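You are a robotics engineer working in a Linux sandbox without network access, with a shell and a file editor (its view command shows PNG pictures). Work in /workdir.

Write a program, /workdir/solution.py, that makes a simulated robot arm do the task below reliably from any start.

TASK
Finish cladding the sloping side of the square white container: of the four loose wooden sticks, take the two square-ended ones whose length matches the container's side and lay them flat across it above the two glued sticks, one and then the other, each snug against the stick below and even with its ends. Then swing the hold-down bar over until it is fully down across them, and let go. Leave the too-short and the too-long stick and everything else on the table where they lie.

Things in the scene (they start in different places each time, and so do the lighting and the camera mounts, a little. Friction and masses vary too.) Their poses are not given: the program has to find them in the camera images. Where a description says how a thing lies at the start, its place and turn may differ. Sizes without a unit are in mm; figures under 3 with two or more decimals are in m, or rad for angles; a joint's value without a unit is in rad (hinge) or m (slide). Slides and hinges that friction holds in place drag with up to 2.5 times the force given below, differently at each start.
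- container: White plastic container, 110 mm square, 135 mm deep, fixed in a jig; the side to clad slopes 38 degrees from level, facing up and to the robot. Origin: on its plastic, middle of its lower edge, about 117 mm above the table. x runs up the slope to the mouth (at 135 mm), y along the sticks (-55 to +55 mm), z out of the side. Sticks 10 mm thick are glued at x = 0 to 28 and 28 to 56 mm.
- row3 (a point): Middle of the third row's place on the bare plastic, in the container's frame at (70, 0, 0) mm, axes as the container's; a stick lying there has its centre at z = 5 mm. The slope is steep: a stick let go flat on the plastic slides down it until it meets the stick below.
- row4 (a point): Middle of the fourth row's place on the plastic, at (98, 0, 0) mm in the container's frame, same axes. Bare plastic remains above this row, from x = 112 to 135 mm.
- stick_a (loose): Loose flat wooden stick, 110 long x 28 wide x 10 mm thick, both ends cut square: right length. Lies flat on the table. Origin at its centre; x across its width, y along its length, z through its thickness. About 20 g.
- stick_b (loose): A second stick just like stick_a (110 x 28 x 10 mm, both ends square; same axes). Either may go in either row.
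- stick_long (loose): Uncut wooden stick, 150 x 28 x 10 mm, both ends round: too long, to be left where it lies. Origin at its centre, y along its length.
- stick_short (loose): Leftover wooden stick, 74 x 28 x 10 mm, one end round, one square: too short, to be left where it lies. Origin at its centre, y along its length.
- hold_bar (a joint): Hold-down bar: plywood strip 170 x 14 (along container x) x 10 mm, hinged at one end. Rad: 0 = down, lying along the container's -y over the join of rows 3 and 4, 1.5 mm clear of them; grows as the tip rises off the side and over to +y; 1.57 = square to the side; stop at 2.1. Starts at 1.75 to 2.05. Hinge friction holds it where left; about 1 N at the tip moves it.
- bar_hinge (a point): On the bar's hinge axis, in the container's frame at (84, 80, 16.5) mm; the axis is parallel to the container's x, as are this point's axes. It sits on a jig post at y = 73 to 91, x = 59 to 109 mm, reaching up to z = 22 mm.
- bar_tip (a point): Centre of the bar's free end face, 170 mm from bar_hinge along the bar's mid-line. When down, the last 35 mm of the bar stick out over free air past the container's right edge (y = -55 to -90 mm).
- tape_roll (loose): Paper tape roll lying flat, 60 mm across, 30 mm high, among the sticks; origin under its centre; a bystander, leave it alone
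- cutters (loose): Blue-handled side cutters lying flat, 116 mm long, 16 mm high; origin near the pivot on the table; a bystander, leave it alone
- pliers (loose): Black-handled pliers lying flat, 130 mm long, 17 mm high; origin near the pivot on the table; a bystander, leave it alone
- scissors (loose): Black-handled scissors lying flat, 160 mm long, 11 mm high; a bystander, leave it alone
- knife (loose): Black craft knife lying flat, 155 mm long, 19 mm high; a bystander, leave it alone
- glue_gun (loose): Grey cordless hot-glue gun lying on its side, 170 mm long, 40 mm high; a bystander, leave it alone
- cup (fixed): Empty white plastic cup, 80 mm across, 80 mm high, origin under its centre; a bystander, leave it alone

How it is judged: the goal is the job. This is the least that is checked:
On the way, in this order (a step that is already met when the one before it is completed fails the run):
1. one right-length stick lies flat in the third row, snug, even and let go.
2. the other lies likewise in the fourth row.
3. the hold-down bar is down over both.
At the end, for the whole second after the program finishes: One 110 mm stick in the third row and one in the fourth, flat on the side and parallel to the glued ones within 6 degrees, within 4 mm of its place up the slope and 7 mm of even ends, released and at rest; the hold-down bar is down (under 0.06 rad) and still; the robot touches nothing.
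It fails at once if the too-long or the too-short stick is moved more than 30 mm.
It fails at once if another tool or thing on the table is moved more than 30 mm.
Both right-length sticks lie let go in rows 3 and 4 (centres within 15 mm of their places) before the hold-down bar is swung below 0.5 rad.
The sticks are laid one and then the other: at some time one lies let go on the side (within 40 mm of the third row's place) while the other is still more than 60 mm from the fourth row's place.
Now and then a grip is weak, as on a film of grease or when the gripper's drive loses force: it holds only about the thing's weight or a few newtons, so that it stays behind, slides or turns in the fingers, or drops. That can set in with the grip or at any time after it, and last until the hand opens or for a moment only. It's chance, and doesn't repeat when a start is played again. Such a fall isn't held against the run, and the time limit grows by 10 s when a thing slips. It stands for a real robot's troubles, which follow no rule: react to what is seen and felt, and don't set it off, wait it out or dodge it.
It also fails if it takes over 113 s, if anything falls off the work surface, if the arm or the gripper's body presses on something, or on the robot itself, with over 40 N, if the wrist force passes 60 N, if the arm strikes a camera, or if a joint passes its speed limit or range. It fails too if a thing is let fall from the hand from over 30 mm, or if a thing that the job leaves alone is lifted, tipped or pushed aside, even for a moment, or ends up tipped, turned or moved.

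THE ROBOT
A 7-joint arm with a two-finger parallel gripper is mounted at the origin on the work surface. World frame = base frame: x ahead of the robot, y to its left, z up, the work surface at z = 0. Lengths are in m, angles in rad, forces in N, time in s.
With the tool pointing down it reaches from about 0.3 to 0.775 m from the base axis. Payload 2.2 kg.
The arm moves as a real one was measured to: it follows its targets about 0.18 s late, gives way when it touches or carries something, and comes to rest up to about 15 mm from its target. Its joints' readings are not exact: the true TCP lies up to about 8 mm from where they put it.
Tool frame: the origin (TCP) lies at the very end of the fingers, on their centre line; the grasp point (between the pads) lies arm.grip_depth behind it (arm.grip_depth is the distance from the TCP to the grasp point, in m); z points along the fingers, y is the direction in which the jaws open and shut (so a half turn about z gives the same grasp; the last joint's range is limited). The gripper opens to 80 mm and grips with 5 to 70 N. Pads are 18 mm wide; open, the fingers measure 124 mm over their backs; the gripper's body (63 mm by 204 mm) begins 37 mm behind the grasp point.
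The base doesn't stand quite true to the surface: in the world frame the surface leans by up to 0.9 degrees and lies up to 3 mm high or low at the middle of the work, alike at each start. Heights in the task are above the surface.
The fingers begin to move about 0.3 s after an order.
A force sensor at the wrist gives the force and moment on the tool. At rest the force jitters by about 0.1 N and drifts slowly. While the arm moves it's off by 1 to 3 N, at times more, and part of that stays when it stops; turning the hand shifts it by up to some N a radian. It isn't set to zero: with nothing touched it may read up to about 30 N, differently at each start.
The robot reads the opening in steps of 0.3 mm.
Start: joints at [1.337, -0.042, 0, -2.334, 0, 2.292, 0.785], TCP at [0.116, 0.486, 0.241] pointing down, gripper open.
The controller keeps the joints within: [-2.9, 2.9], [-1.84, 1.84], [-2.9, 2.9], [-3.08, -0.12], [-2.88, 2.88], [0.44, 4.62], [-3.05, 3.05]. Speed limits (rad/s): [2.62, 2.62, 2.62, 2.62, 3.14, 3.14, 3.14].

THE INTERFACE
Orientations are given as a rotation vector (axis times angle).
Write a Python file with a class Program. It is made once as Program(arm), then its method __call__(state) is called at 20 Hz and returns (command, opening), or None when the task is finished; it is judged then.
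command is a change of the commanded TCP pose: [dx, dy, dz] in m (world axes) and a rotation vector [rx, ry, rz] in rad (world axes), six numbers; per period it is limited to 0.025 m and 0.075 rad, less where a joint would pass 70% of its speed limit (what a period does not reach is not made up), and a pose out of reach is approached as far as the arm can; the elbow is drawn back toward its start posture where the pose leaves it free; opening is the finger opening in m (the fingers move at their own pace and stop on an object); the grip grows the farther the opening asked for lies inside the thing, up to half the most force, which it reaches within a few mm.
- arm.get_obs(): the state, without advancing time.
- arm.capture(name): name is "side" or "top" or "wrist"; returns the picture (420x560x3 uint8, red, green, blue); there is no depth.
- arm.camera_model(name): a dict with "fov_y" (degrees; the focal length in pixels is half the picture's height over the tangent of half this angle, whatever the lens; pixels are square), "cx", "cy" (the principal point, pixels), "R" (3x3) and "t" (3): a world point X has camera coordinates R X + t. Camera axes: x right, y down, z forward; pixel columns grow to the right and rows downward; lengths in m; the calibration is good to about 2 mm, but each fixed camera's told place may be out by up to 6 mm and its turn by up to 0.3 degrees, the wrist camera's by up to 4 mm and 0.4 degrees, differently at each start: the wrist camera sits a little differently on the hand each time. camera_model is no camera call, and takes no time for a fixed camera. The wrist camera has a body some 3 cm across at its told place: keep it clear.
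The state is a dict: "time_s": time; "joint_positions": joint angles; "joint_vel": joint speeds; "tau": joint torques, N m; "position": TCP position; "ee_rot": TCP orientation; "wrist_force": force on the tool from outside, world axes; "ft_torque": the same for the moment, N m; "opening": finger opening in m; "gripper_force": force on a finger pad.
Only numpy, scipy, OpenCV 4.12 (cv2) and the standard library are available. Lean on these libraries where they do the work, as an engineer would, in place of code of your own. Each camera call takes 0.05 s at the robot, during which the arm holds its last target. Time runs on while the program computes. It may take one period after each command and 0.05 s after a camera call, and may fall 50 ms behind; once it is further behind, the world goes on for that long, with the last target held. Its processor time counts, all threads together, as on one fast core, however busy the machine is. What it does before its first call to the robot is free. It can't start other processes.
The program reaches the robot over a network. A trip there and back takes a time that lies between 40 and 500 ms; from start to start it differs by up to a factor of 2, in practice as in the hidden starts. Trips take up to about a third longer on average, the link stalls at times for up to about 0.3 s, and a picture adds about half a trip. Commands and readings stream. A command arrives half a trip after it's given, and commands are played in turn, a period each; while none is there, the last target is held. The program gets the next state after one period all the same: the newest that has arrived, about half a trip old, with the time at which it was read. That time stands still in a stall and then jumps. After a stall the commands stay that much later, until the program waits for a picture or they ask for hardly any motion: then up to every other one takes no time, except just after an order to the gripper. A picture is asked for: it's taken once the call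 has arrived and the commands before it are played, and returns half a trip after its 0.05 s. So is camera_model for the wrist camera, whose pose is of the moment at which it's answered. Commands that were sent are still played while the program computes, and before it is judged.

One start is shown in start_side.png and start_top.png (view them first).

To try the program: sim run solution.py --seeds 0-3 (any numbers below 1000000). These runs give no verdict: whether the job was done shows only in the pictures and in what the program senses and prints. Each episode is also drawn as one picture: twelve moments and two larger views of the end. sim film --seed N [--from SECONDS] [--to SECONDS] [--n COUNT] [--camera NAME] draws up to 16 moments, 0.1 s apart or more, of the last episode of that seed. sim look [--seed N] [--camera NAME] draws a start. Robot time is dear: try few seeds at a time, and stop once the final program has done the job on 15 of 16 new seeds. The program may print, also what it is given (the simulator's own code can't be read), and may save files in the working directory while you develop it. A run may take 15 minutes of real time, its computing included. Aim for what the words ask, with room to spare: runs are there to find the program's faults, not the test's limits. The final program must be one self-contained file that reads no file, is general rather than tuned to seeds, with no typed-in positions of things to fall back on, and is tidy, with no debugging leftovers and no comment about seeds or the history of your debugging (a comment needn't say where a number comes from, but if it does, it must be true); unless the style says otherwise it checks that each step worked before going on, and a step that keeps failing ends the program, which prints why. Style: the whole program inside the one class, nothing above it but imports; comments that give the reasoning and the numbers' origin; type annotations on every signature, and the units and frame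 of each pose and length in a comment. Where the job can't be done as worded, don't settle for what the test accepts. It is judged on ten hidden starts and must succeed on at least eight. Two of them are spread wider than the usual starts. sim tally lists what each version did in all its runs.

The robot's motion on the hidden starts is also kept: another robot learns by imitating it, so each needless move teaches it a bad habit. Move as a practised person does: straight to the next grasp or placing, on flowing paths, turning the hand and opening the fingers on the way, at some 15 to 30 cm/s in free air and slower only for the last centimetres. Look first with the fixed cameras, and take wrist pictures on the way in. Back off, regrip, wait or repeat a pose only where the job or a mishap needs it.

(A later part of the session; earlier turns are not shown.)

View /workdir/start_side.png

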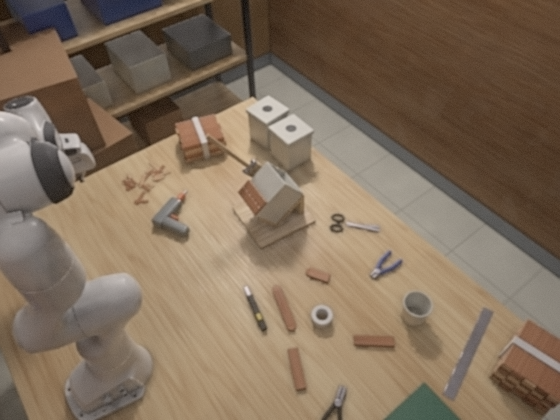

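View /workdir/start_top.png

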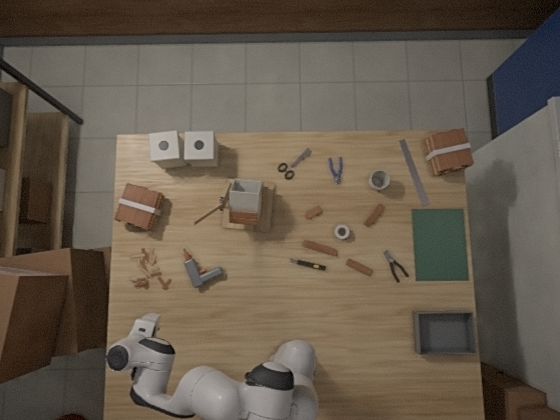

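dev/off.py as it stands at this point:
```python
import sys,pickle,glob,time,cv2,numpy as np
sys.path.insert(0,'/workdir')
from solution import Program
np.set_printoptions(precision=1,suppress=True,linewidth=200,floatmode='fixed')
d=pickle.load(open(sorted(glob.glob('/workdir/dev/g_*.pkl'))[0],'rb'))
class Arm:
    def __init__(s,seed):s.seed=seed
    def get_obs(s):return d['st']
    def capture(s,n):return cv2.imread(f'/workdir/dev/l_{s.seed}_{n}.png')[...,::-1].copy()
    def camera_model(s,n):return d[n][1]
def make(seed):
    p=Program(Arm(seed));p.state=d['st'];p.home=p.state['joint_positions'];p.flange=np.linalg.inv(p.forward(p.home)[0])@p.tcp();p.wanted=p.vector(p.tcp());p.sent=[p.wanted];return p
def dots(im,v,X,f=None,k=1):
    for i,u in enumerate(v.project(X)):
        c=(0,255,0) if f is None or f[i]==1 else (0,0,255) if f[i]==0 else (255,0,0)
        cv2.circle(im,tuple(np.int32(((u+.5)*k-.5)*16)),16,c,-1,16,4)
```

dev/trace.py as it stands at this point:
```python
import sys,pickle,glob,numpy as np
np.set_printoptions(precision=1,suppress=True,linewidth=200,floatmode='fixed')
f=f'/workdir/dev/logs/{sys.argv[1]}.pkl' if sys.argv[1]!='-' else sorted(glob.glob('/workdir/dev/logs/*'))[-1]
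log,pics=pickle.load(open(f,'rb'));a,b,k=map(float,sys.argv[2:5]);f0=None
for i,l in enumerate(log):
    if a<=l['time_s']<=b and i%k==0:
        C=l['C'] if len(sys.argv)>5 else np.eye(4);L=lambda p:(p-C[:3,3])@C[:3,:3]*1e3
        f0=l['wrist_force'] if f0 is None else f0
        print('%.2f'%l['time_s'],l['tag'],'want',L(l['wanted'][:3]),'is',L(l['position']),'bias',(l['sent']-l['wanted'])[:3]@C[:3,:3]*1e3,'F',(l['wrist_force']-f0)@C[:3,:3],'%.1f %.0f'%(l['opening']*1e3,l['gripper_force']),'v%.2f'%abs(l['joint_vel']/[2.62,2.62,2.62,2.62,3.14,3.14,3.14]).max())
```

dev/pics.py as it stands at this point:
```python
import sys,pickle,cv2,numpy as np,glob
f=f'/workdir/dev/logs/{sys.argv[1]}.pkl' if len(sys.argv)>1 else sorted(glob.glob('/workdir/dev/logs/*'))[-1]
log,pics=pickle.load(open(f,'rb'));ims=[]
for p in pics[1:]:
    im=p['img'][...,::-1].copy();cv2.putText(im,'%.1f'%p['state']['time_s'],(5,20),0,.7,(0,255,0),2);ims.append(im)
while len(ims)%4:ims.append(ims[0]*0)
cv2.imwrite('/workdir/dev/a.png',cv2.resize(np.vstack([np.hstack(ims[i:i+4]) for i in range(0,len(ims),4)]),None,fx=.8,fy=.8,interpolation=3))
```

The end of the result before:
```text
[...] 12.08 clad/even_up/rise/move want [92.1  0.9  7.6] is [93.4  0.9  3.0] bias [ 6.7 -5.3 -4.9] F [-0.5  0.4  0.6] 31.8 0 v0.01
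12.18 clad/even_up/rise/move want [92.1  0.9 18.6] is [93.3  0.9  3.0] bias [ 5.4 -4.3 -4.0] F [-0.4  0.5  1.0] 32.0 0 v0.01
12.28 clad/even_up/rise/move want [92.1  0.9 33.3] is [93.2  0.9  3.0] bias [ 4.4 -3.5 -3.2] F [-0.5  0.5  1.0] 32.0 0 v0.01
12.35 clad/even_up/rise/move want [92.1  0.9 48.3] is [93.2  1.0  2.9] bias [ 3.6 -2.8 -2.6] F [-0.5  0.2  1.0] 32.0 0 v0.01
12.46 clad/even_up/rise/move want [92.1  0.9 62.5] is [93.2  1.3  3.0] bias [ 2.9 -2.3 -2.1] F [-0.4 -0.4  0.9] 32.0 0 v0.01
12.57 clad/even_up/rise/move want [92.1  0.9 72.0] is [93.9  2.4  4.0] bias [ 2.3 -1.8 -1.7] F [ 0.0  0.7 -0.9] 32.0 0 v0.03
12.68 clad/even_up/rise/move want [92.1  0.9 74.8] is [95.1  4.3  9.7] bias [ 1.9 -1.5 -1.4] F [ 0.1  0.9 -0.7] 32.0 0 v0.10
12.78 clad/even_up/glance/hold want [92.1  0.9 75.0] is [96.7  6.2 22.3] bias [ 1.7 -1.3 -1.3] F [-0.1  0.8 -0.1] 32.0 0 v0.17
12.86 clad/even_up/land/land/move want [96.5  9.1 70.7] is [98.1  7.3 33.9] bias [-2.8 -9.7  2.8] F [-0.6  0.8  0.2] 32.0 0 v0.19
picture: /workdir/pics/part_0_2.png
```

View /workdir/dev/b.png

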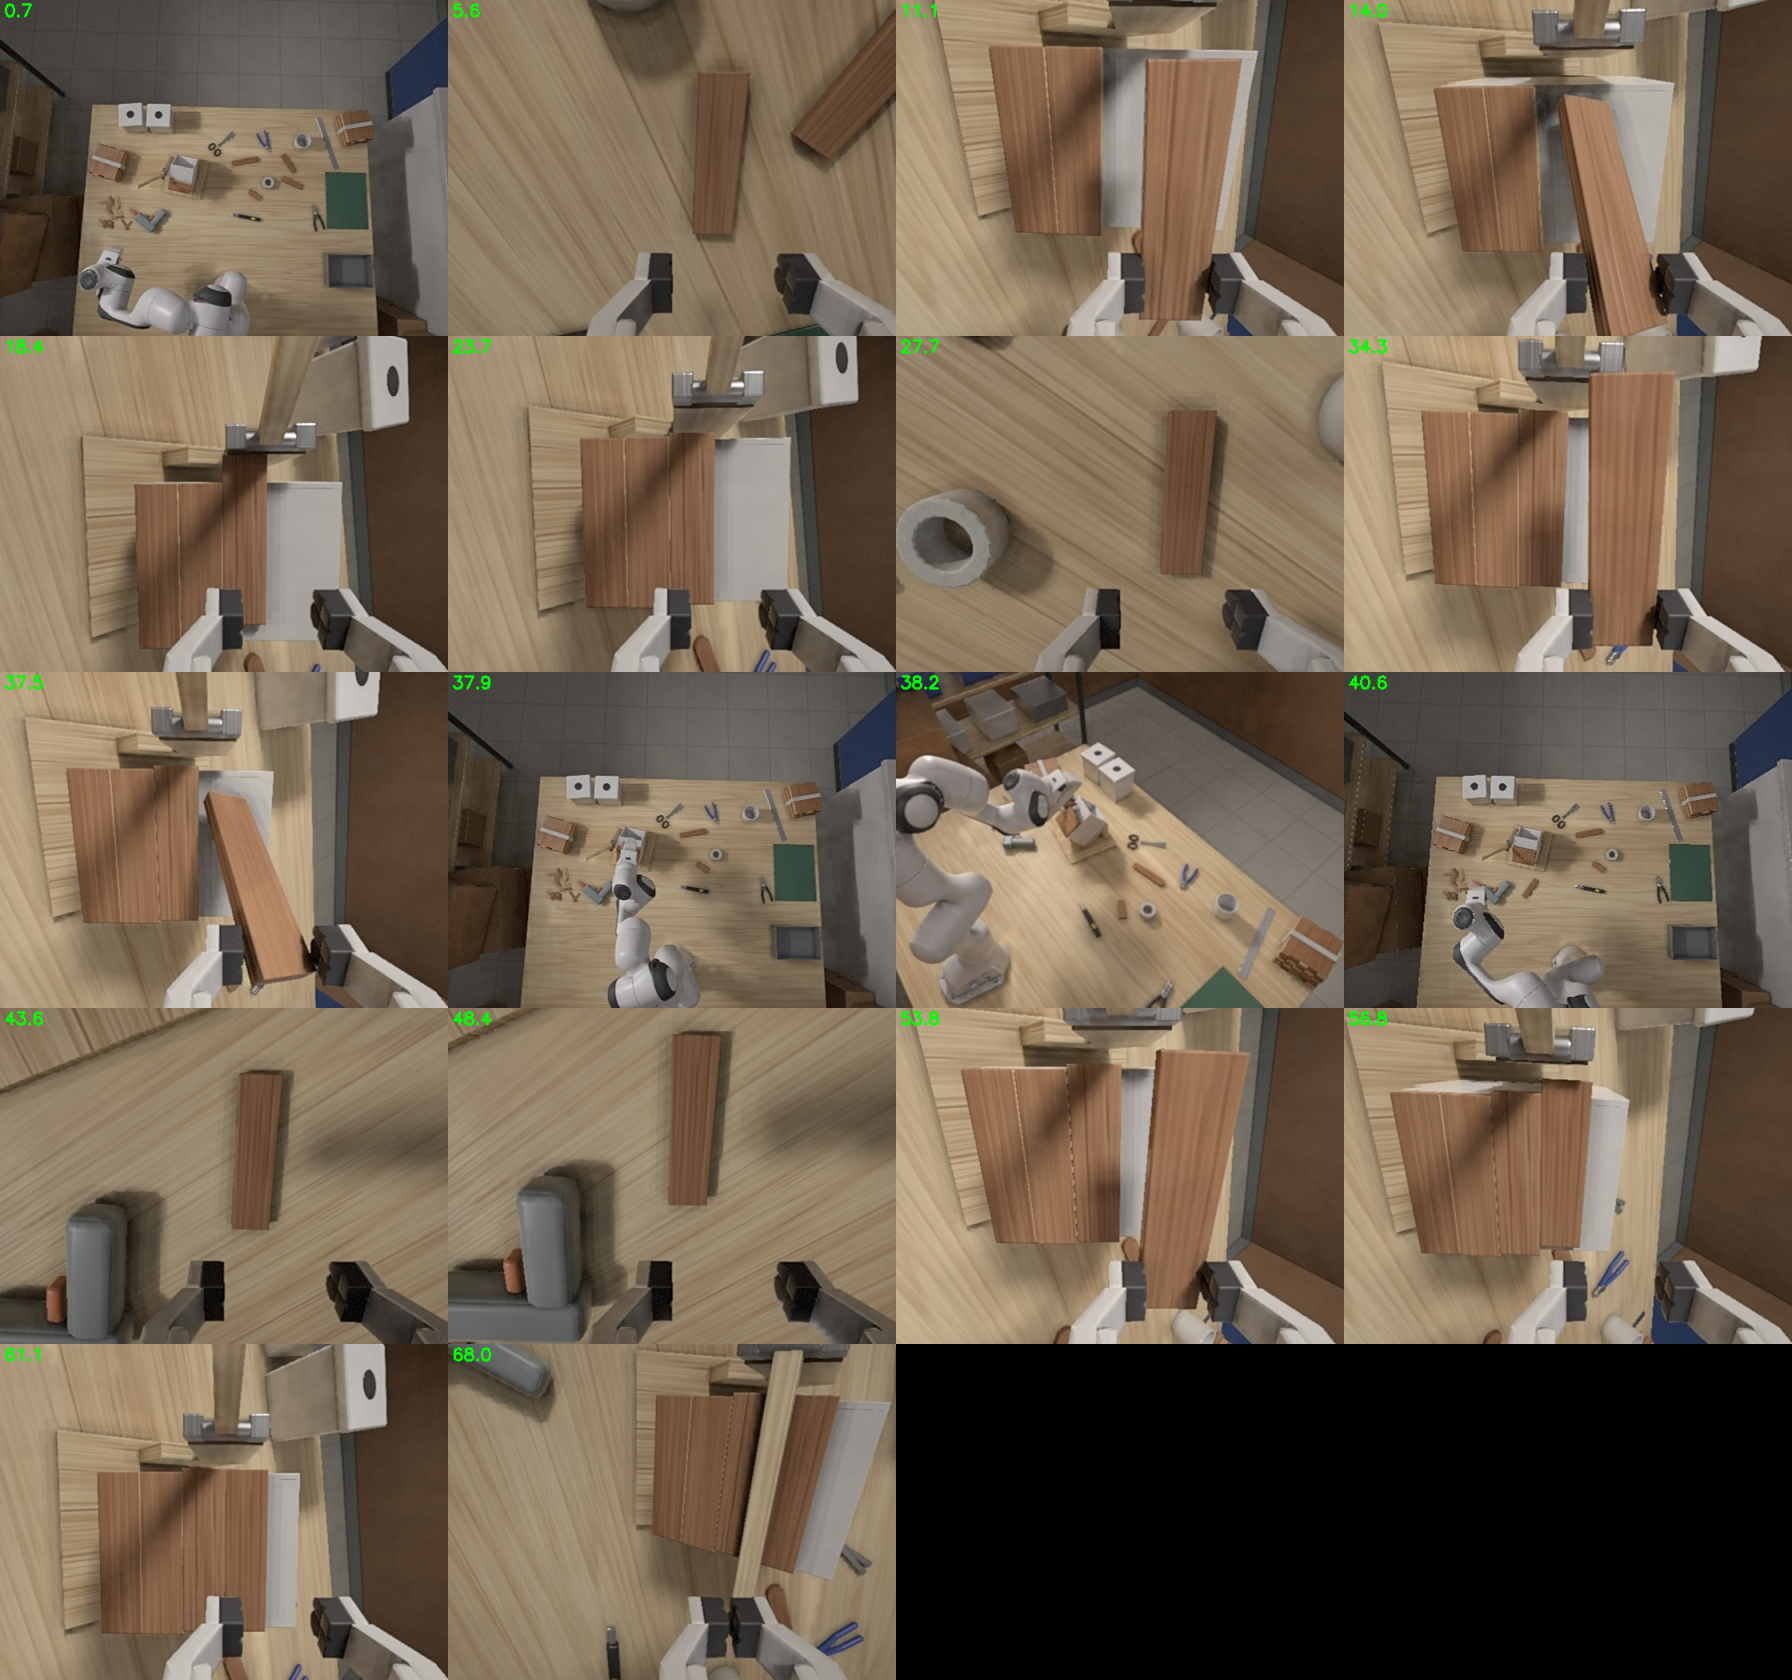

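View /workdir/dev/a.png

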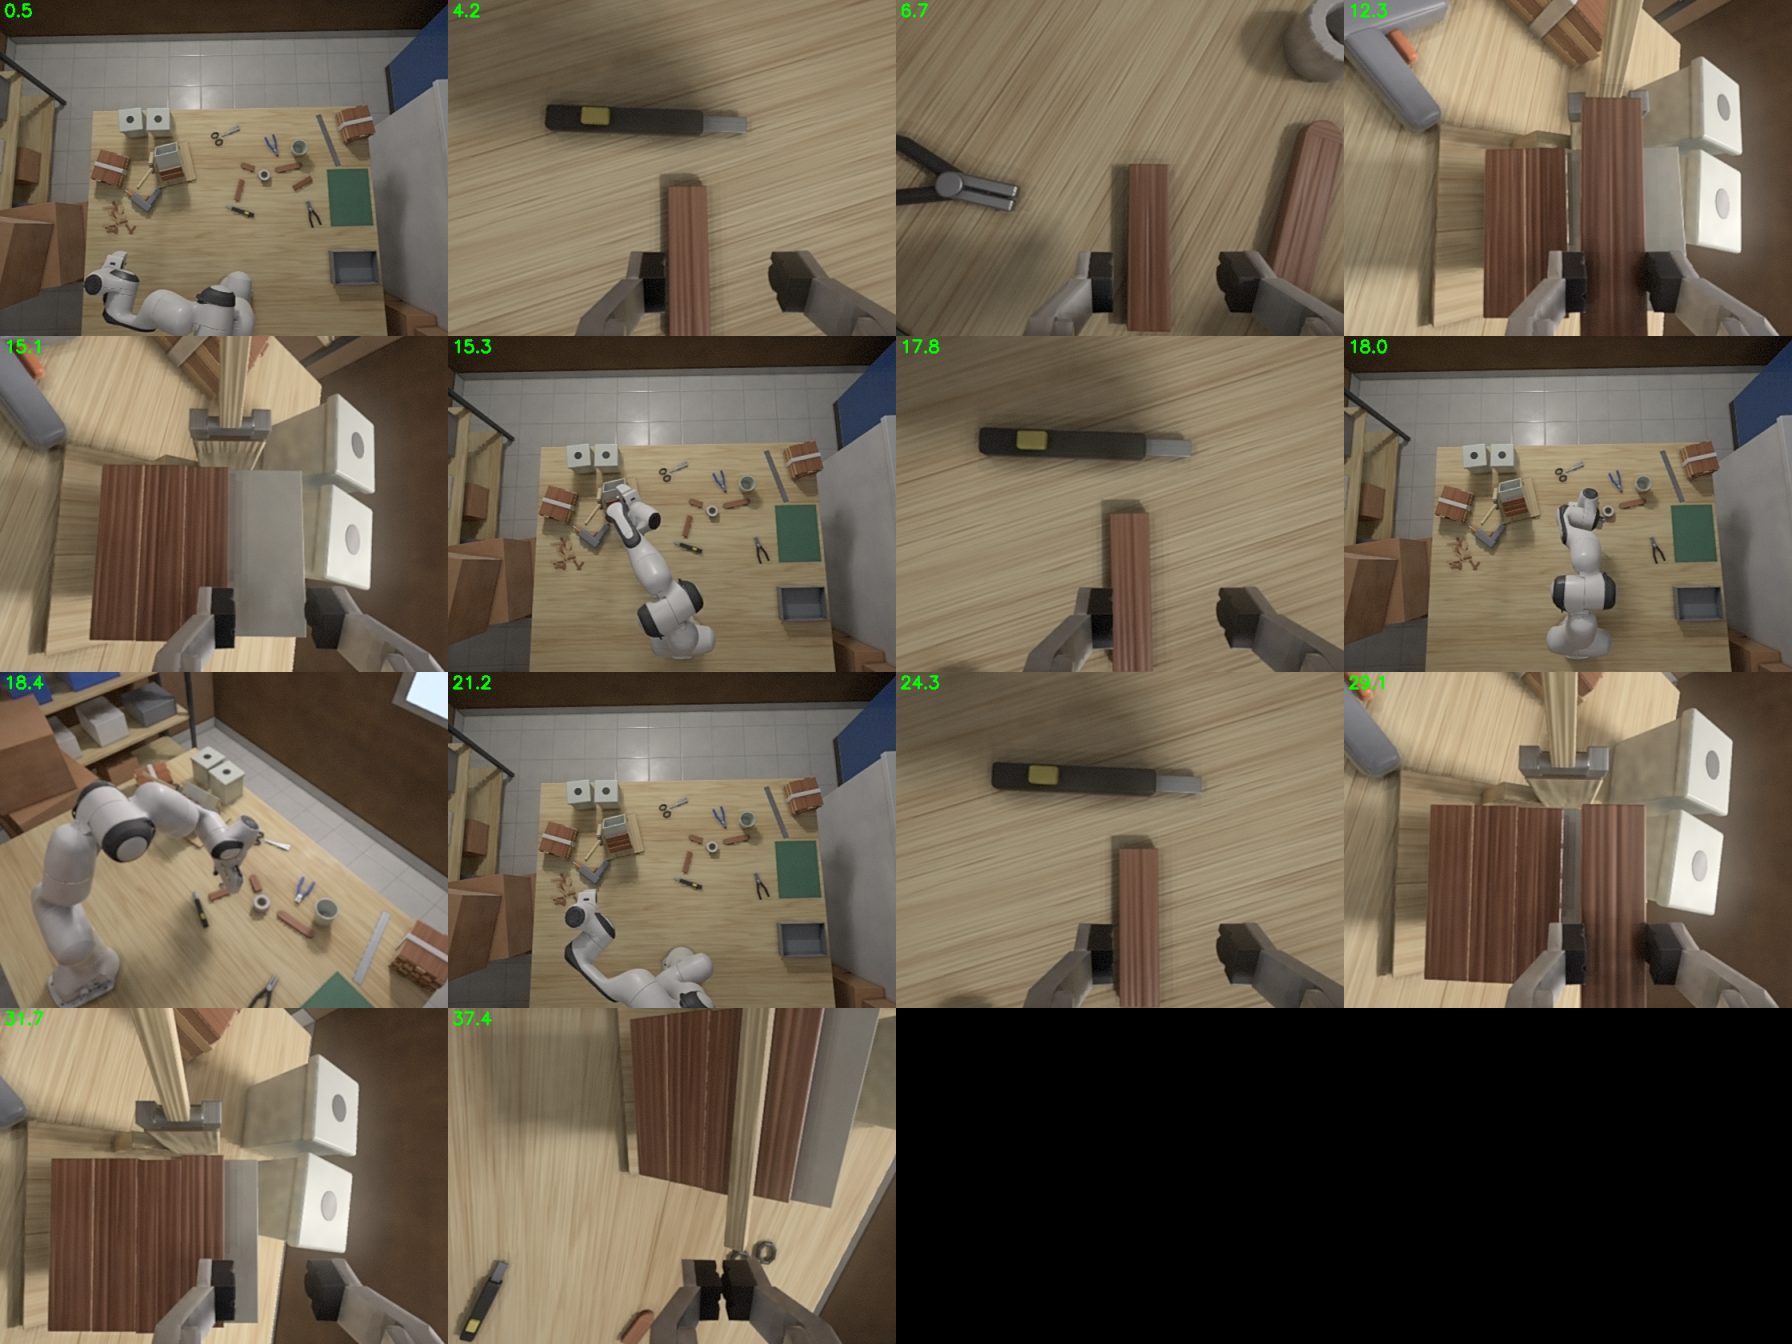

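```bash
cd /workdir/dev; cat > t_fric.py <<'E'
from off import *
from scipy.optimize import least_squares
p=make(0);np.set_printoptions(precision=2)
for f in sorted(glob.glob('logs/*')):
    log,pics=pickle.load(open(f,'rb'))
    t=np.array([l['time_s'] for l in log]);S=np.array([l['sent'] for l in log]);V=np.array([l['joint_vel'] for l in log]);Q=np.array([l['joint_positions'] for l in log])
    dq=np.gradient(Q,axis=0)/.05;A=[];Y=[];last=np.zeros(7)
    for i in range(20,len(log)-1):
        last=np.where(abs(dq[i])>.01,np.sign(dq[i]),last)
        if np.ptp(S[i-12:i-5,:3],axis=0).max()>.006 or np.ptp(S[i-12:i-5,3:],axis=0).max()>.03 or t[i]-t[i-12]>1.3 or t[i]==t[i-1]:continue
        T,J=p.forward(Q[i]);s=S[i-9];e=np.r_[s[:3]-T[:3,3],.3*cv2.Rodrigues(p.turns(s).as_matrix()@T[:3,:3].T)[0].ravel()];J[3:]*=.3
        if abs(log[i]['wrist_force']-log[i-12]['wrist_force']).max()>3:continue
        A.append(np.c_[J*last,J]);Y.append(e)
    A=np.vstack(A);Y=np.concatenate(Y);x=np.linalg.solve(A.T@A+1e-2*np.eye(14),A.T@Y)
    print(f[-10:],len(Y)//6,'b mrad',x[:7]*1e3,'d',x[7:]*1e3,'rms',Y.reshape(-1,6).std(0)*1e3,(Y-A@x).reshape(-1,6).std(0)*1e3)
def resid(p,v,T,e):
    X=p.place(T,e[:,:3]);px=v.project(X);n=(v.project(X+1e-4*e[:,3:6]@T[:3,:3].T)-px)[:,::-1]*(1,-1);n/=np.linalg.norm(n,axis=1,keepdims=True)
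    n*=np.sign((n*(v.project(X+1e-4*e[:,6:]@T[:3,:3].T)-px)).sum(1,keepdims=True));r,w=p.search(v,px,n,5,False)
    return ' '.join('%s %.1f'%(k.astype(int),np.median(r[m])) for k in np.unique(e[:,6:],axis=0) for m in [(e[:,6:]==k).all(1)&(w>.3)] if m.any())
for f in sorted(glob.glob('logs/*')):
    log,pics=pickle.load(open(f,'rb'))
    for c in pics[2:]:
        if c['cam']=='wrist' and c['pictured'][2,3]<.12:
            v=p.View(c['img'],d['wrist'][1],c['pictured']@c['mount']);v.hidden=c['hidden'];s=p.measure_stick(v,c['pictured']@np.linalg.inv(p.hand_at((0,0,.08),.2)))
            if s is not None:print('%.1f'%(s[2,3]*1e3),resid(p,v,s,p.outline(-p.STICK,p.STICK,s,v)))
E
python3 t_fric.py; python3 trace.py 1799222299364 5.1 8 2
```

```text
972559.pkl 167 b mrad [ 0.34 10.07  0.49  6.03 -2.07  5.28  8.90] d [ 6.12 -4.14 -8.86  6.52  2.54  1.37 -0.34] rms [2.81 1.80 1.84 2.46 2.04 2.59] [2.16 1.36 2.53 2.43 1.99 1.48]
299364.pkl 142 b mrad [-2.66 12.38 -1.58 15.25  3.94  6.34 14.58] d [ -1.42  12.18 -16.07  15.44  10.83  -5.64 -40.51] rms [4.43 2.32 3.68 3.61 3.38 3.14] [2.68 2.13 3.58 1.48 1.99 1.69]
299862.pkl 101 b mrad [ 1.26  6.11 -0.26 10.36  3.50  3.86 16.01] d [-1.66  0.12 -0.03  5.19 -1.37  2.05  1.25] rms [3.63 2.75 2.08 2.84 3.36 3.99] [2.01 1.43 2.47 1.93 1.65 1.45]
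310262.pkl 244 b mrad [ 1.76 12.27 -1.77 14.90 10.00  4.56 17.48] d [  3.41   6.04 -10.31   9.69  -0.52   1.11  -6.32] rms [3.83 2.79 3.83 3.50 2.64 2.74] [2.30 3.08 4.42 1.93 1.90 1.54]
340742.pkl 235 b mrad [ 4.03 14.31  3.33 14.77  6.90  3.32 11.06] d [-22.06  -4.34   2.37  -2.92   5.39   3.59  -8.13] rms [3.67 7.46 3.86 4.85 2.76 3.31] [5.57 8.00 3.52 4.04 3.04 2.72]
8.4 [-1  0 -1] 0.1 [-1  1  0] -0.9 [ 0 -1  1] -0.1 [0 1 1] -0.2 [1 0 1] 0.2
10.8 [-1 -1  0] 0.1 [-1  0 -1] 0.2 [-1  1  0] -0.6 [ 0 -1  1] -0.0 [0 1 1] 0.0 [1 0 1] 0.1
5.6 [-1  0 -1] -0.2 [-1  1  0] -1.1 [ 0 -1  1] 0.0 [0 1 1] 0.2 [1 0 1] -0.2
7.3 [-1  0 -1] 0.0 [-1  1  0] -1.0 [ 0 -1  1] 0.0 [0 1 1] 0.0 [1 0 1] -0.0
10.6 [-1 -1  0] 0.2 [-1  0 -1] -4.0 [-1  1  0] -1.9 [ 0 -1  1] 0.0 [0 1 1] 0.0 [1 0 1] 0.1
8.0 [-1  0  1] 0.7 [-1  1  0] -1.4 [ 0 -1  1] -0.2 [ 0  1 -1] -0.1 [1 0 1] 0.1 [1 1 0] -1.3
15.0 [-1  0  1] 0.2 [ 0 -1  1] -0.2 [0 1 1] -0.0 [1 0 1] 0.1
12.7 [-1 -1  0] -0.6 [-1  0 -1] 0.1 [-1  1  0] -0.9 [ 0 -1  1] -0.1 [0 1 1] -0.0 [1 0 1] 0.8
9.5 [-1 -1  0] 0.2 [-1  0 -1] 0.1 [ 0 -1  1] -0.2 [ 0  1 -1] -0.3 [1 0 1] 1.8 [1 1 0] 0.6
12.1 [-1 -1  0] 0.1 [-1  0 -1] 0.5 [-1  1  0] -0.4 [ 0 -1  1] -0.5 [0 1 1] -0.0 [1 0 1] 0.3
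6.2 [-1 -1  0] -0.3 [-1  0 -1] 0.1 [-1  1  0] -5.5 [ 0 -1  1] 0.1 [0 1 1] -0.1 [1 0 1] -0.0
7.2 [-1 -1  0] -0.1 [-1  0 -1] 0.1 [ 0 -1  1] 0.1 [0 1 1] -0.1 [1 0 1] 0.0
5.12 clad/pick/land/land/move want [ 370.4 -255.0   79.2] is [ 370.5 -255.1   80.1] bias [  8.3 -12.7   2.4] F [0.0 0.0 0.0] 46.1 0 v0.04
5.22 clad/pick/land/land/move want [ 372.0 -256.9   72.1] is [ 370.7 -255.6   80.0] bias [  8.1 -12.4   2.6] F [-0.5  0.0 -0.2] 46.1 0 v0.01
5.31 clad/pick/land/land/move want [ 374.6 -260.2   59.4] is [ 371.0 -255.8   80.0] bias [  7.9 -12.1   2.7] F [-0.3  0.3 -0.1] 46.1 0 v0.00
5.38 clad/pick/land/land/move want [ 377.1 -263.2   46.0] is [ 371.2 -255.7   79.9] bias [  7.7 -11.9   2.7] F [-0.3  0.2  0.3] 46.1 0 v0.02
5.51 clad/pick/land/land/move want [ 378.2 -264.5   34.4] is [ 371.9 -255.6   78.3] bias [  7.4 -12.0   2.8] F [-0.5  0.2 -0.2] 46.1 0 v0.08
5.61 clad/pick/land/land/move want [ 378.3 -264.7   24.4] is [ 373.2 -255.8   74.9] bias [  7.0 -12.2   2.9] F [-0.1 -0.0  0.5] 46.1 0 v0.13
5.72 clad/pick/land/land/move want [ 378.3 -264.7   16.4] is [ 375.3 -257.1   67.6] bias [  6.5 -12.7   2.6] F [-1.0  0.4  2.0] 46.1 0 v0.16
5.83 clad/pick/land/land/move want [ 378.3 -264.7   11.1] is [ 376.1 -259.9   57.2] bias [  6.5 -12.8   2.6] F [-0.6 -0.0  0.0] 46.1 0 v0.14
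5.92 clad/pick/land/land/move want [ 378.3 -264.7    7.2] is [ 375.9 -262.0   47.2] bias [  7.3 -12.8   2.5] F [-1.5  1.1  0.1] 46.1 0 v0.12
6.03 clad/pick/land/land/move want [ 378.3 -264.7    4.5] is [ 375.4 -263.2   36.3] bias [  8.3 -13.1   1.5] F [-1.3 -0.0 -0.5] 46.1 0 v0.10
6.12 clad/pick/land/land/move want [ 378.3 -264.7    3.6] is [ 375.0 -263.4   26.5] bias [  9.1 -13.2   1.2] F [-0.6 -0.8 -0.5] 46.1 0 v0.09
6.22 clad/pick/land/land/hold want [ 378.3 -264.7    3.5] is [ 375.0 -263.3   18.7] bias [  9.5 -13.5   1.0] F [-1.5  0.1 -0.5] 46.1 0 v0.07
6.33 clad/pick/land/land/hold want [ 378.3 -264.7    3.5] is [ 375.8 -263.4   13.3] bias [  9.4 -13.8   0.5] F [-1.0  0.4 -0.1] 46.1 0 v0.07
6.43 clad/pick/land/land/hold want [ 378.3 -264.7    3.5] is [ 377.2 -263.6    9.5] bias [  9.1 -13.9   0.4] F [-0.4 -0.1 -0.2] 46.1 0 v0.06
6.52 clad/pick/hold want [ 378.3 -264.7    3.5] is [ 378.1 -264.0    7.8] bias [  8.9 -13.9  -0.4] F [-0.8  0.1 -0.1] 46.1 0 v0.06
6.62 clad/pick/hold want [ 378.3 -264.7    3.5] is [ 379.0 -264.7    6.8] bias [  8.7 -13.7  -1.0] F [-0.3  0.9  0.7] 46.1 0 v0.05
6.72 clad/pick/hold want [ 378.3 -264.7    3.5] is [ 379.3 -265.4    6.2] bias [  8.6 -13.4  -1.3] F [-0.6  0.4  0.3] 46.1 0 v0.05
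6.81 clad/pick/hold want [ 378.3 -264.7    3.5] is [ 379.3 -266.0    5.5] bias [  8.6 -13.1  -1.5] F [-0.6  0.2  0.2] 46.1 0 v0.04
6.92 clad/pick/hold want [ 378.3 -264.7    3.5] is [ 379.1 -266.2    4.5] bias [  8.6 -13.1  -1.5] F [-0.4  0.1  0.1] 46.1 0 v0.04
7.02 clad/pick/hold want [ 378.3 -264.7    3.5] is [ 379.0 -266.1    3.6] bias [  8.6 -13.1  -1.5] F [-0.5 -0.2  0.4] 44.9 0 v0.04
7.12 clad/pick/hold want [ 378.3 -264.7    3.5] is [ 378.9 -266.0    2.5] bias [  8.6 -13.1  -1.5] F [-0.4 -0.0 -0.2] 36.0 0 v0.04
7.18 clad/pick/hold want [ 378.3 -264.7    3.5] is [ 378.9 -265.9    2.0] bias [  8.6 -13.1  -1.5] F [-0.6  0.1  0.2] 30.2 0 v0.04
7.32 clad/lay/move want [ 378.3 -264.7    4.2] is [ 379.1 -266.1    1.8] bias [  6.9 -10.6  -1.2] F [-1.7  1.0  4.1] 27.5 35 v0.03
7.42 clad/lay/move want [ 378.3 -264.7    8.1] is [ 379.1 -266.1    1.8] bias [ 5.6 -8.6 -1.0] F [-1.6  0.9  3.9] 27.5 35 v0.03
7.53 clad/lay/move want [ 378.3 -264.7   18.1] is [ 379.1 -266.1    1.8] bias [ 4.5 -7.0 -0.8] F [-1.5  0.8  3.7] 27.5 35 v0.03
7.63 clad/lay/move want [ 378.7 -264.0   33.9] is [ 379.1 -266.1    1.8] bias [ 3.7 -5.6 -0.6] F [-1.5  0.5  3.6] 27.5 35 v0.03
7.72 clad/lay/move want [ 381.2 -259.5   51.5] is [ 379.1 -266.1    1.9] bias [ 3.0 -4.6 -0.5] F [-1.8  0.1  2.6] 27.5 35 v0.03
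7.82 clad/lay/move want [ 387.3 -248.3   67.2] is [ 379.4 -266.0    2.1] bias [ 2.4 -3.7 -0.4] F [-0.8 -0.3 -0.2] 27.5 35 v0.03
7.91 clad/lay/move want [ 397.1 -230.2   80.2] is [ 380.8 -265.9    4.1] bias [ 2.0 -3.0 -0.3] F [-1.0 -0.1 -0.7] 27.5 35 v0.04
```

```bash
cd /workdir/dev; python3 trace.py 1799222310262 16.3 19.8 4 c; echo; python3 trace.py 1799222310262 38.5 42.3 4 c; echo;  python3 trace.py 1799222299364 31.4 38 4 c; python3 pics.py 1799222310262
```

View /workdir/dev/a.png

```text
16.40 clad/even_up/land/land/move want [ 74.9 -10.0   8.0] is [60.0 -3.8 31.6] bias [11.2 -7.1  9.9] F [0.0 0.0 0.0] 2.0 0 v0.64
16.62 clad/even_up/land/land/move want [ 74.9 -10.0   6.0] is [64.9 -5.3 29.2] bias [11.3 -7.3 10.4] F [ 0.3 -0.3 -1.5] 2.0 0 v0.21
16.82 clad/even_up/land/land/hold want [ 74.9 -10.0   6.0] is [ 75.8 -13.4  26.8] bias [ 6.8 -4.9  3.8] F [ 0.4 -0.5  0.7] 2.0 0 v0.03
17.02 clad/even_up/land/land/hold want [ 74.9 -10.0   6.0] is [ 79.9 -16.5  22.8] bias [ 5.4 -1.9 -0.4] F [ 1.0  0.4 -0.6] 2.0 0 v0.18
17.19 clad/even_up/land/land/hold want [ 74.9 -10.0   6.0] is [ 78.6 -20.9  17.8] bias [ 6.2  0.8 -2.1] F [ 0.5 -0.5  0.1] 2.0 0 v0.06
17.42 clad/even_up/land/land/hold want [ 74.9 -10.0   6.0] is [ 74.7 -18.4  11.3] bias [ 6.8  2.6 -1.4] F [ 0.5 -1.2  0.6] 2.0 1 v0.03
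17.62 clad/even_up/move want [ 75.0 -13.0   6.0] is [ 75.4 -14.1  11.2] bias [ 6.0  2.4 -2.7] F [ 0.2 -0.7  2.3] 2.0 1 v0.04
17.82 clad/even_up/move want [ 75.0 -16.0   6.0] is [ 76.1 -10.2  11.3] bias [ 5.6  2.2 -5.1] F [ 0.3 -1.0  2.4] 2.0 1 v0.04
18.00 clad/even_up/hold want [ 75.0 -16.0   6.0] is [76.2 -9.3 11.2] bias [ 5.6  1.9 -6.0] F [-0.6  0.1  3.3] 2.0 2 v0.05
18.18 clad/even_up/hold want [ 75.0 -16.0   6.0] is [76.2 -9.5 11.0] bias [ 5.4  1.5 -6.5] F [-0.4  0.8  5.0] 2.0 3 v0.03
18.42 clad/even_up/hold want [ 75.0 -16.0   6.0] is [76.2 -9.5 11.0] bias [ 4.8 -1.5 -8.0] F [-0.7  0.7  6.2] 2.0 3 v0.02
18.62 clad/even_up/hold want [ 75.0 -16.0   6.0] is [76.2 -9.5 11.0] bias [ 4.6 -3.4 -9.6] F [-0.8  0.4  6.1] 2.0 3 v0.01
18.82 clad/even_up/rise/move want [ 75.0 -16.0  15.0] is [76.1 -9.6 10.9] bias [ 3.0 -2.2 -6.3] F [-0.7  1.3  6.8] 2.0 4 v0.01
19.01 clad/even_up/rise/move want [ 75.0 -16.0  43.5] is [76.1 -9.6 10.9] bias [ 2.0 -1.4 -4.1] F [-0.6  1.6  7.7] 2.0 4 v0.02
19.22 clad/even_up/rise/move want [ 75.0 -16.0  69.8] is [76.1 -9.5 11.0] bias [ 1.3 -0.9 -2.7] F [-0.7  0.5  6.8] 2.0 4 v0.02
19.42 clad/even_up/rise/move want [ 75.0 -16.0  75.0] is [ 77.5 -10.7  13.9] bias [ 0.8 -0.6 -1.8] F [-0.7 -0.5 -1.2] 12.9 0 v0.07

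38.67 clad/even_up/land/land/hold want [103.4 -10.0   6.0] is [ 96.2 -12.3  15.5] bias [ 7.6 -0.0 -0.1] F [0.0 0.0 0.0] 2.0 0 v0.05
38.83 clad/even_up/land/land/hold want [103.4 -10.0   6.0] is [ 98.8 -10.7  11.3] bias [ 6.5  0.6 -1.2] F [-0.9 -0.3  3.5] 2.0 2 v0.05
39.08 clad/even_up/land/land/hold want [103.4 -10.0   6.0] is [103.8 -10.0  11.4] bias [ 5.9  0.2 -3.5] F [ 0.2 -0.1  2.2] 2.0 1 v0.06
39.25 clad/even_up/land/land/hold want [103.4 -10.0   6.0] is [104.9  -9.8  11.5] bias [ 6.0 -0.1 -4.7] F [-0.2  0.2  2.0] 2.0 1 v0.06
39.46 clad/even_up/land/land/hold want [103.4 -10.0   6.0] is [104.7  -9.8  11.3] bias [ 6.1 -0.1 -5.2] F [0.1 0.2 2.8] 2.0 1 v0.05
39.67 clad/even_up/land/land/hold want [103.4 -10.0   6.0] is [104.7  -9.8  11.1] bias [ 5.5  0.2 -6.0] F [-0.0  0.5  4.1] 2.0 2 v0.04
39.83 clad/even_up/land/land/hold want [103.4 -10.0   6.0] is [104.6  -9.8  11.0] bias [ 5.0  0.1 -7.5] F [-0.1  0.6  4.8] 2.0 2 v0.04
40.05 clad/even_up/move want [103.3 -11.6   6.0] is [104.7  -9.7  10.9] bias [ 4.8 -0.2 -8.8] F [-1.4  0.1  6.6] 2.0 3 v0.03
40.19 clad/even_up/move want [103.0 -15.5   6.0] is [104.8  -9.7  10.8] bias [ 4.7 -0.3 -9.4] F [-1.8 -0.4  7.8] 2.0 4 v0.03
40.46 clad/even_up/hold want [103.0 -15.6   6.0] is [105.4  -9.4  10.7] bias [  4.2  -0.4 -10.0] F [-2.5 -1.5 10.7] 2.0 5 v0.02
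40.67 clad/even_up/hold want [103.0 -15.6   6.0] is [105.6  -9.4  10.6] bias [  3.4  -0.4 -11.0] F [-3.1 -0.8 13.9] 2.0 7 v0.02
40.87 clad/even_up/hold want [103.0 -15.6   6.0] is [105.6  -9.4  10.5] bias [  2.9  -1.1 -12.2] F [-3.7 -0.7 16.3] 2.0 8 v0.02
41.08 clad/even_up/hold want [103.0 -15.6   6.0] is [105.6  -9.4  10.5] bias [  2.5  -3.9 -13.2] F [-4.0 -0.9 17.5] 2.0 9 v0.01
41.23 clad/even_up/rise/move want [103.0 -15.6  10.3] is [105.5  -9.4  10.4] bias [ 1.7 -3.3 -9.8] F [-4.0 -1.1 18.9] 2.0 9 v0.01
41.47 clad/even_up/rise/move want [103.0 -15.6  36.0] is [105.5  -9.5  10.4] bias [ 1.1 -2.1 -6.4] F [-3.8 -0.8 19.9] 2.0 10 v0.01
41.66 clad/even_up/rise/move want [103.0 -15.6  64.8] is [105.5  -9.5  10.4] bias [ 0.7 -1.4 -4.2] F [-3.6  0.1 20.5] 2.0 10 v0.01
41.83 clad/even_up/rise/move want [103.0 -15.6  74.9] is [105.5  -9.5  10.6] bias [ 0.5 -0.9 -2.8] F [-1.6  0.9 12.2] 2.0 6 v0.00
42.08 clad/even_up/land/land/move want [105.7 -12.2  67.2] is [105.8 -12.5  14.5] bias [-2.3 -4.2  5.0] F [-0.3  0.5 -1.0] 16.1 0 v0.18

31.54 close_bar/move want [102.6 -16.3  78.1] is [104.0 -11.0  68.8] bias [ 0.8 -1.8 -2.0] F [0.0 0.0 0.0] 32.0 0 v0.00
31.72 close_bar/move want [100.9 -14.0  92.3] is [103.8 -11.2  68.8] bias [ 0.5 -1.2 -1.3] F [ 0.2 -0.4  0.1] 32.0 0 v0.02
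31.93 close_bar/move want [ 98.6 -11.0 111.4] is [103.8 -10.5  69.1] bias [ 0.3 -0.8 -0.8] F [-0.6 -0.5 -0.9] 28.0 0 v0.25
32.13 close_bar/move want [ 95.4  -5.4 138.2] is [105.4  -8.2  77.6] bias [ 0.2 -0.5 -0.6] F [ 0.8 -1.0 -0.1] 8.8 0 v0.57
32.33 close_bar/move want [ 90.1  16.6 178.1] is [106.4   0.0  97.0] bias [ 0.1 -0.3 -0.4] F [-0.1 -0.7 -0.8] 4.0 0 v0.59
32.53 close_bar/move want [ 85.1  54.1 213.7] is [101.1   7.0 123.4] bias [ 0.1 -0.2 -0.2] F [-0.9 -1.3 -0.2] 4.0 0 v0.49
32.71 close_bar/move want [ 84.0 106.0 220.3] is [ 90.7  19.9 156.8] bias [ 0.1 -0.1 -0.2] F [ 1.8 -0.3 -0.3] 4.0 0 v0.43
32.91 close_bar/move want [ 84.0 159.2 207.5] is [ 81.2  53.1 201.8] bias [ 0.0 -0.1 -0.1] F [-0.3 -1.1  1.5] 4.0 0 v0.33
33.11 close_bar/move want [ 84.0 198.8 183.3] is [ 79.4  97.9 225.5] bias [ 0.0 -0.1 -0.1] F [-0.3 -0.5  1.6] 4.0 0 v0.21
33.33 close_bar/move want [ 84.0 191.4 154.2] is [ 74.8 153.4 222.6] bias [ 0.0 -0.0 -0.0] F [ 0.2 -2.3  2.0] 4.0 0 v0.21
33.52 close_bar/move want [ 84.0 162.9 146.7] is [ 72.9 193.1 202.3] bias [ 0.0 -0.0 -0.0] F [1.8 0.2 1.9] 4.0 0 v0.24
33.71 close_bar/move want [ 84.0 126.7 160.0] is [ 73.1 202.4 172.0] bias [ 0.0 -0.0 -0.0] F [ 0.6  2.3 -0.5] 4.0 0 v0.15
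33.93 close_bar/move want [ 84.0  87.5 165.0] is [ 77.6 176.4 145.2] bias [ 0.0 -0.0 -0.0] F [-0.9 -0.0 -1.2] 4.0 0 v0.10
34.12 close_bar/move want [ 84.0  48.4 159.2] is [ 85.4 147.3 146.1] bias [ 0.0 -0.0 -0.0] F [ 0.9 -0.6 -0.3] 4.0 0 v0.12
34.33 close_bar/move want [ 84.0  12.3 143.0] is [ 87.1 109.7 156.0] bias [ 0.0 -0.0 -0.0] F [ 1.1  1.4 -1.7] 4.0 1 v0.13
34.54 close_bar/move want [ 84.0 -18.0 117.7] is [ 87.1  67.6 156.1] bias [ 0.0 -0.0 -0.0] F [ 1.5  1.0 -1.1] 4.0 1 v0.13
34.73 close_bar/move want [ 84.0 -40.2  85.6] is [ 87.4  32.5 146.5] bias [ 0.0 -0.0 -0.0] F [ 2.0  1.3 -2.7] 4.0 1 v0.12
34.92 close_bar/move want [ 84.0 -51.4  56.2] is [ 87.8   1.7 129.3] bias [ 0.0 -0.0 -0.0] F [4.8 2.0 0.0] 4.0 2 v0.10
35.14 close_bar/move want [ 84.0 -55.7  35.9] is [ 88.1 -25.0 101.1] bias [ 0.0 -0.0 -0.0] F [6.0 0.9 1.5] 4.0 3 v0.14
35.31 close_bar/move want [ 84.0 -56.8  25.5] is [ 88.7 -38.7  77.5] bias [ 0.0 -0.0 -0.0] F [ 6.7 -0.2  2.3] 4.0 3 v0.15
35.52 close_bar/move want [ 84.0 -57.0  18.6] is [ 89.3 -47.5  52.6] bias [ 0.0 -0.0 -0.0] F [ 5.7 -1.1  1.6] 4.0 3 v0.11
35.69 close_bar/move want [ 84.0 -56.8  14.8] is [ 89.6 -50.1  39.2] bias [ 0.0 -0.0 -0.0] F [ 7.1 -1.7  1.4] 4.0 3 v0.06
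35.93 close_bar/move want [ 84.0 -56.5  11.9] is [ 87.9 -50.7  29.8] bias [ 0.0 -0.0 -0.0] F [ 4.8 -0.0  1.9] 4.0 2 v0.03
36.12 close_bar/move want [ 84.0 -56.2   8.9] is [ 87.6 -50.8  25.3] bias [ 0.0 -0.0 -0.0] F [ 4.9 -2.0  1.6] 4.0 2 v0.02
36.34 close_bar/rise/move want [ 84.0 -56.0   6.9] is [ 87.8 -50.9  22.8] bias [ 0.0 -0.0 -0.0] F [ 3.7 -1.9  5.9] 4.0 3 v0.00
36.53 close_bar/rise/move want [ 84.0 -56.0  21.9] is [ 87.8 -50.9  22.8] bias [ 0.0 -0.0 -0.0] F [ 3.7 -1.9  6.0] 4.0 3 v0.00
36.73 close_bar/rise/move want [ 84.0 -56.0  51.6] is [ 87.8 -50.9  22.7] bias [ 0.0 -0.0 -0.0] F [ 3.7 -2.0  6.8] 4.0 4 v0.00
36.94 close_bar/rise/move want [ 84.0 -56.0  79.6] is [ 88.2 -50.9  23.3] bias [ 0.0 -0.0 -0.0] F [ 1.4 -1.1  0.3] 4.0 0 v0.01
36.95 close_bar/rise/move want [ 84.0 -56.0  87.8] is [ 88.2 -50.9  23.4] bias [ 0.0 -0.0 -0.0] F [ 1.2 -0.5 -0.0] 4.0 0 v0.01
```

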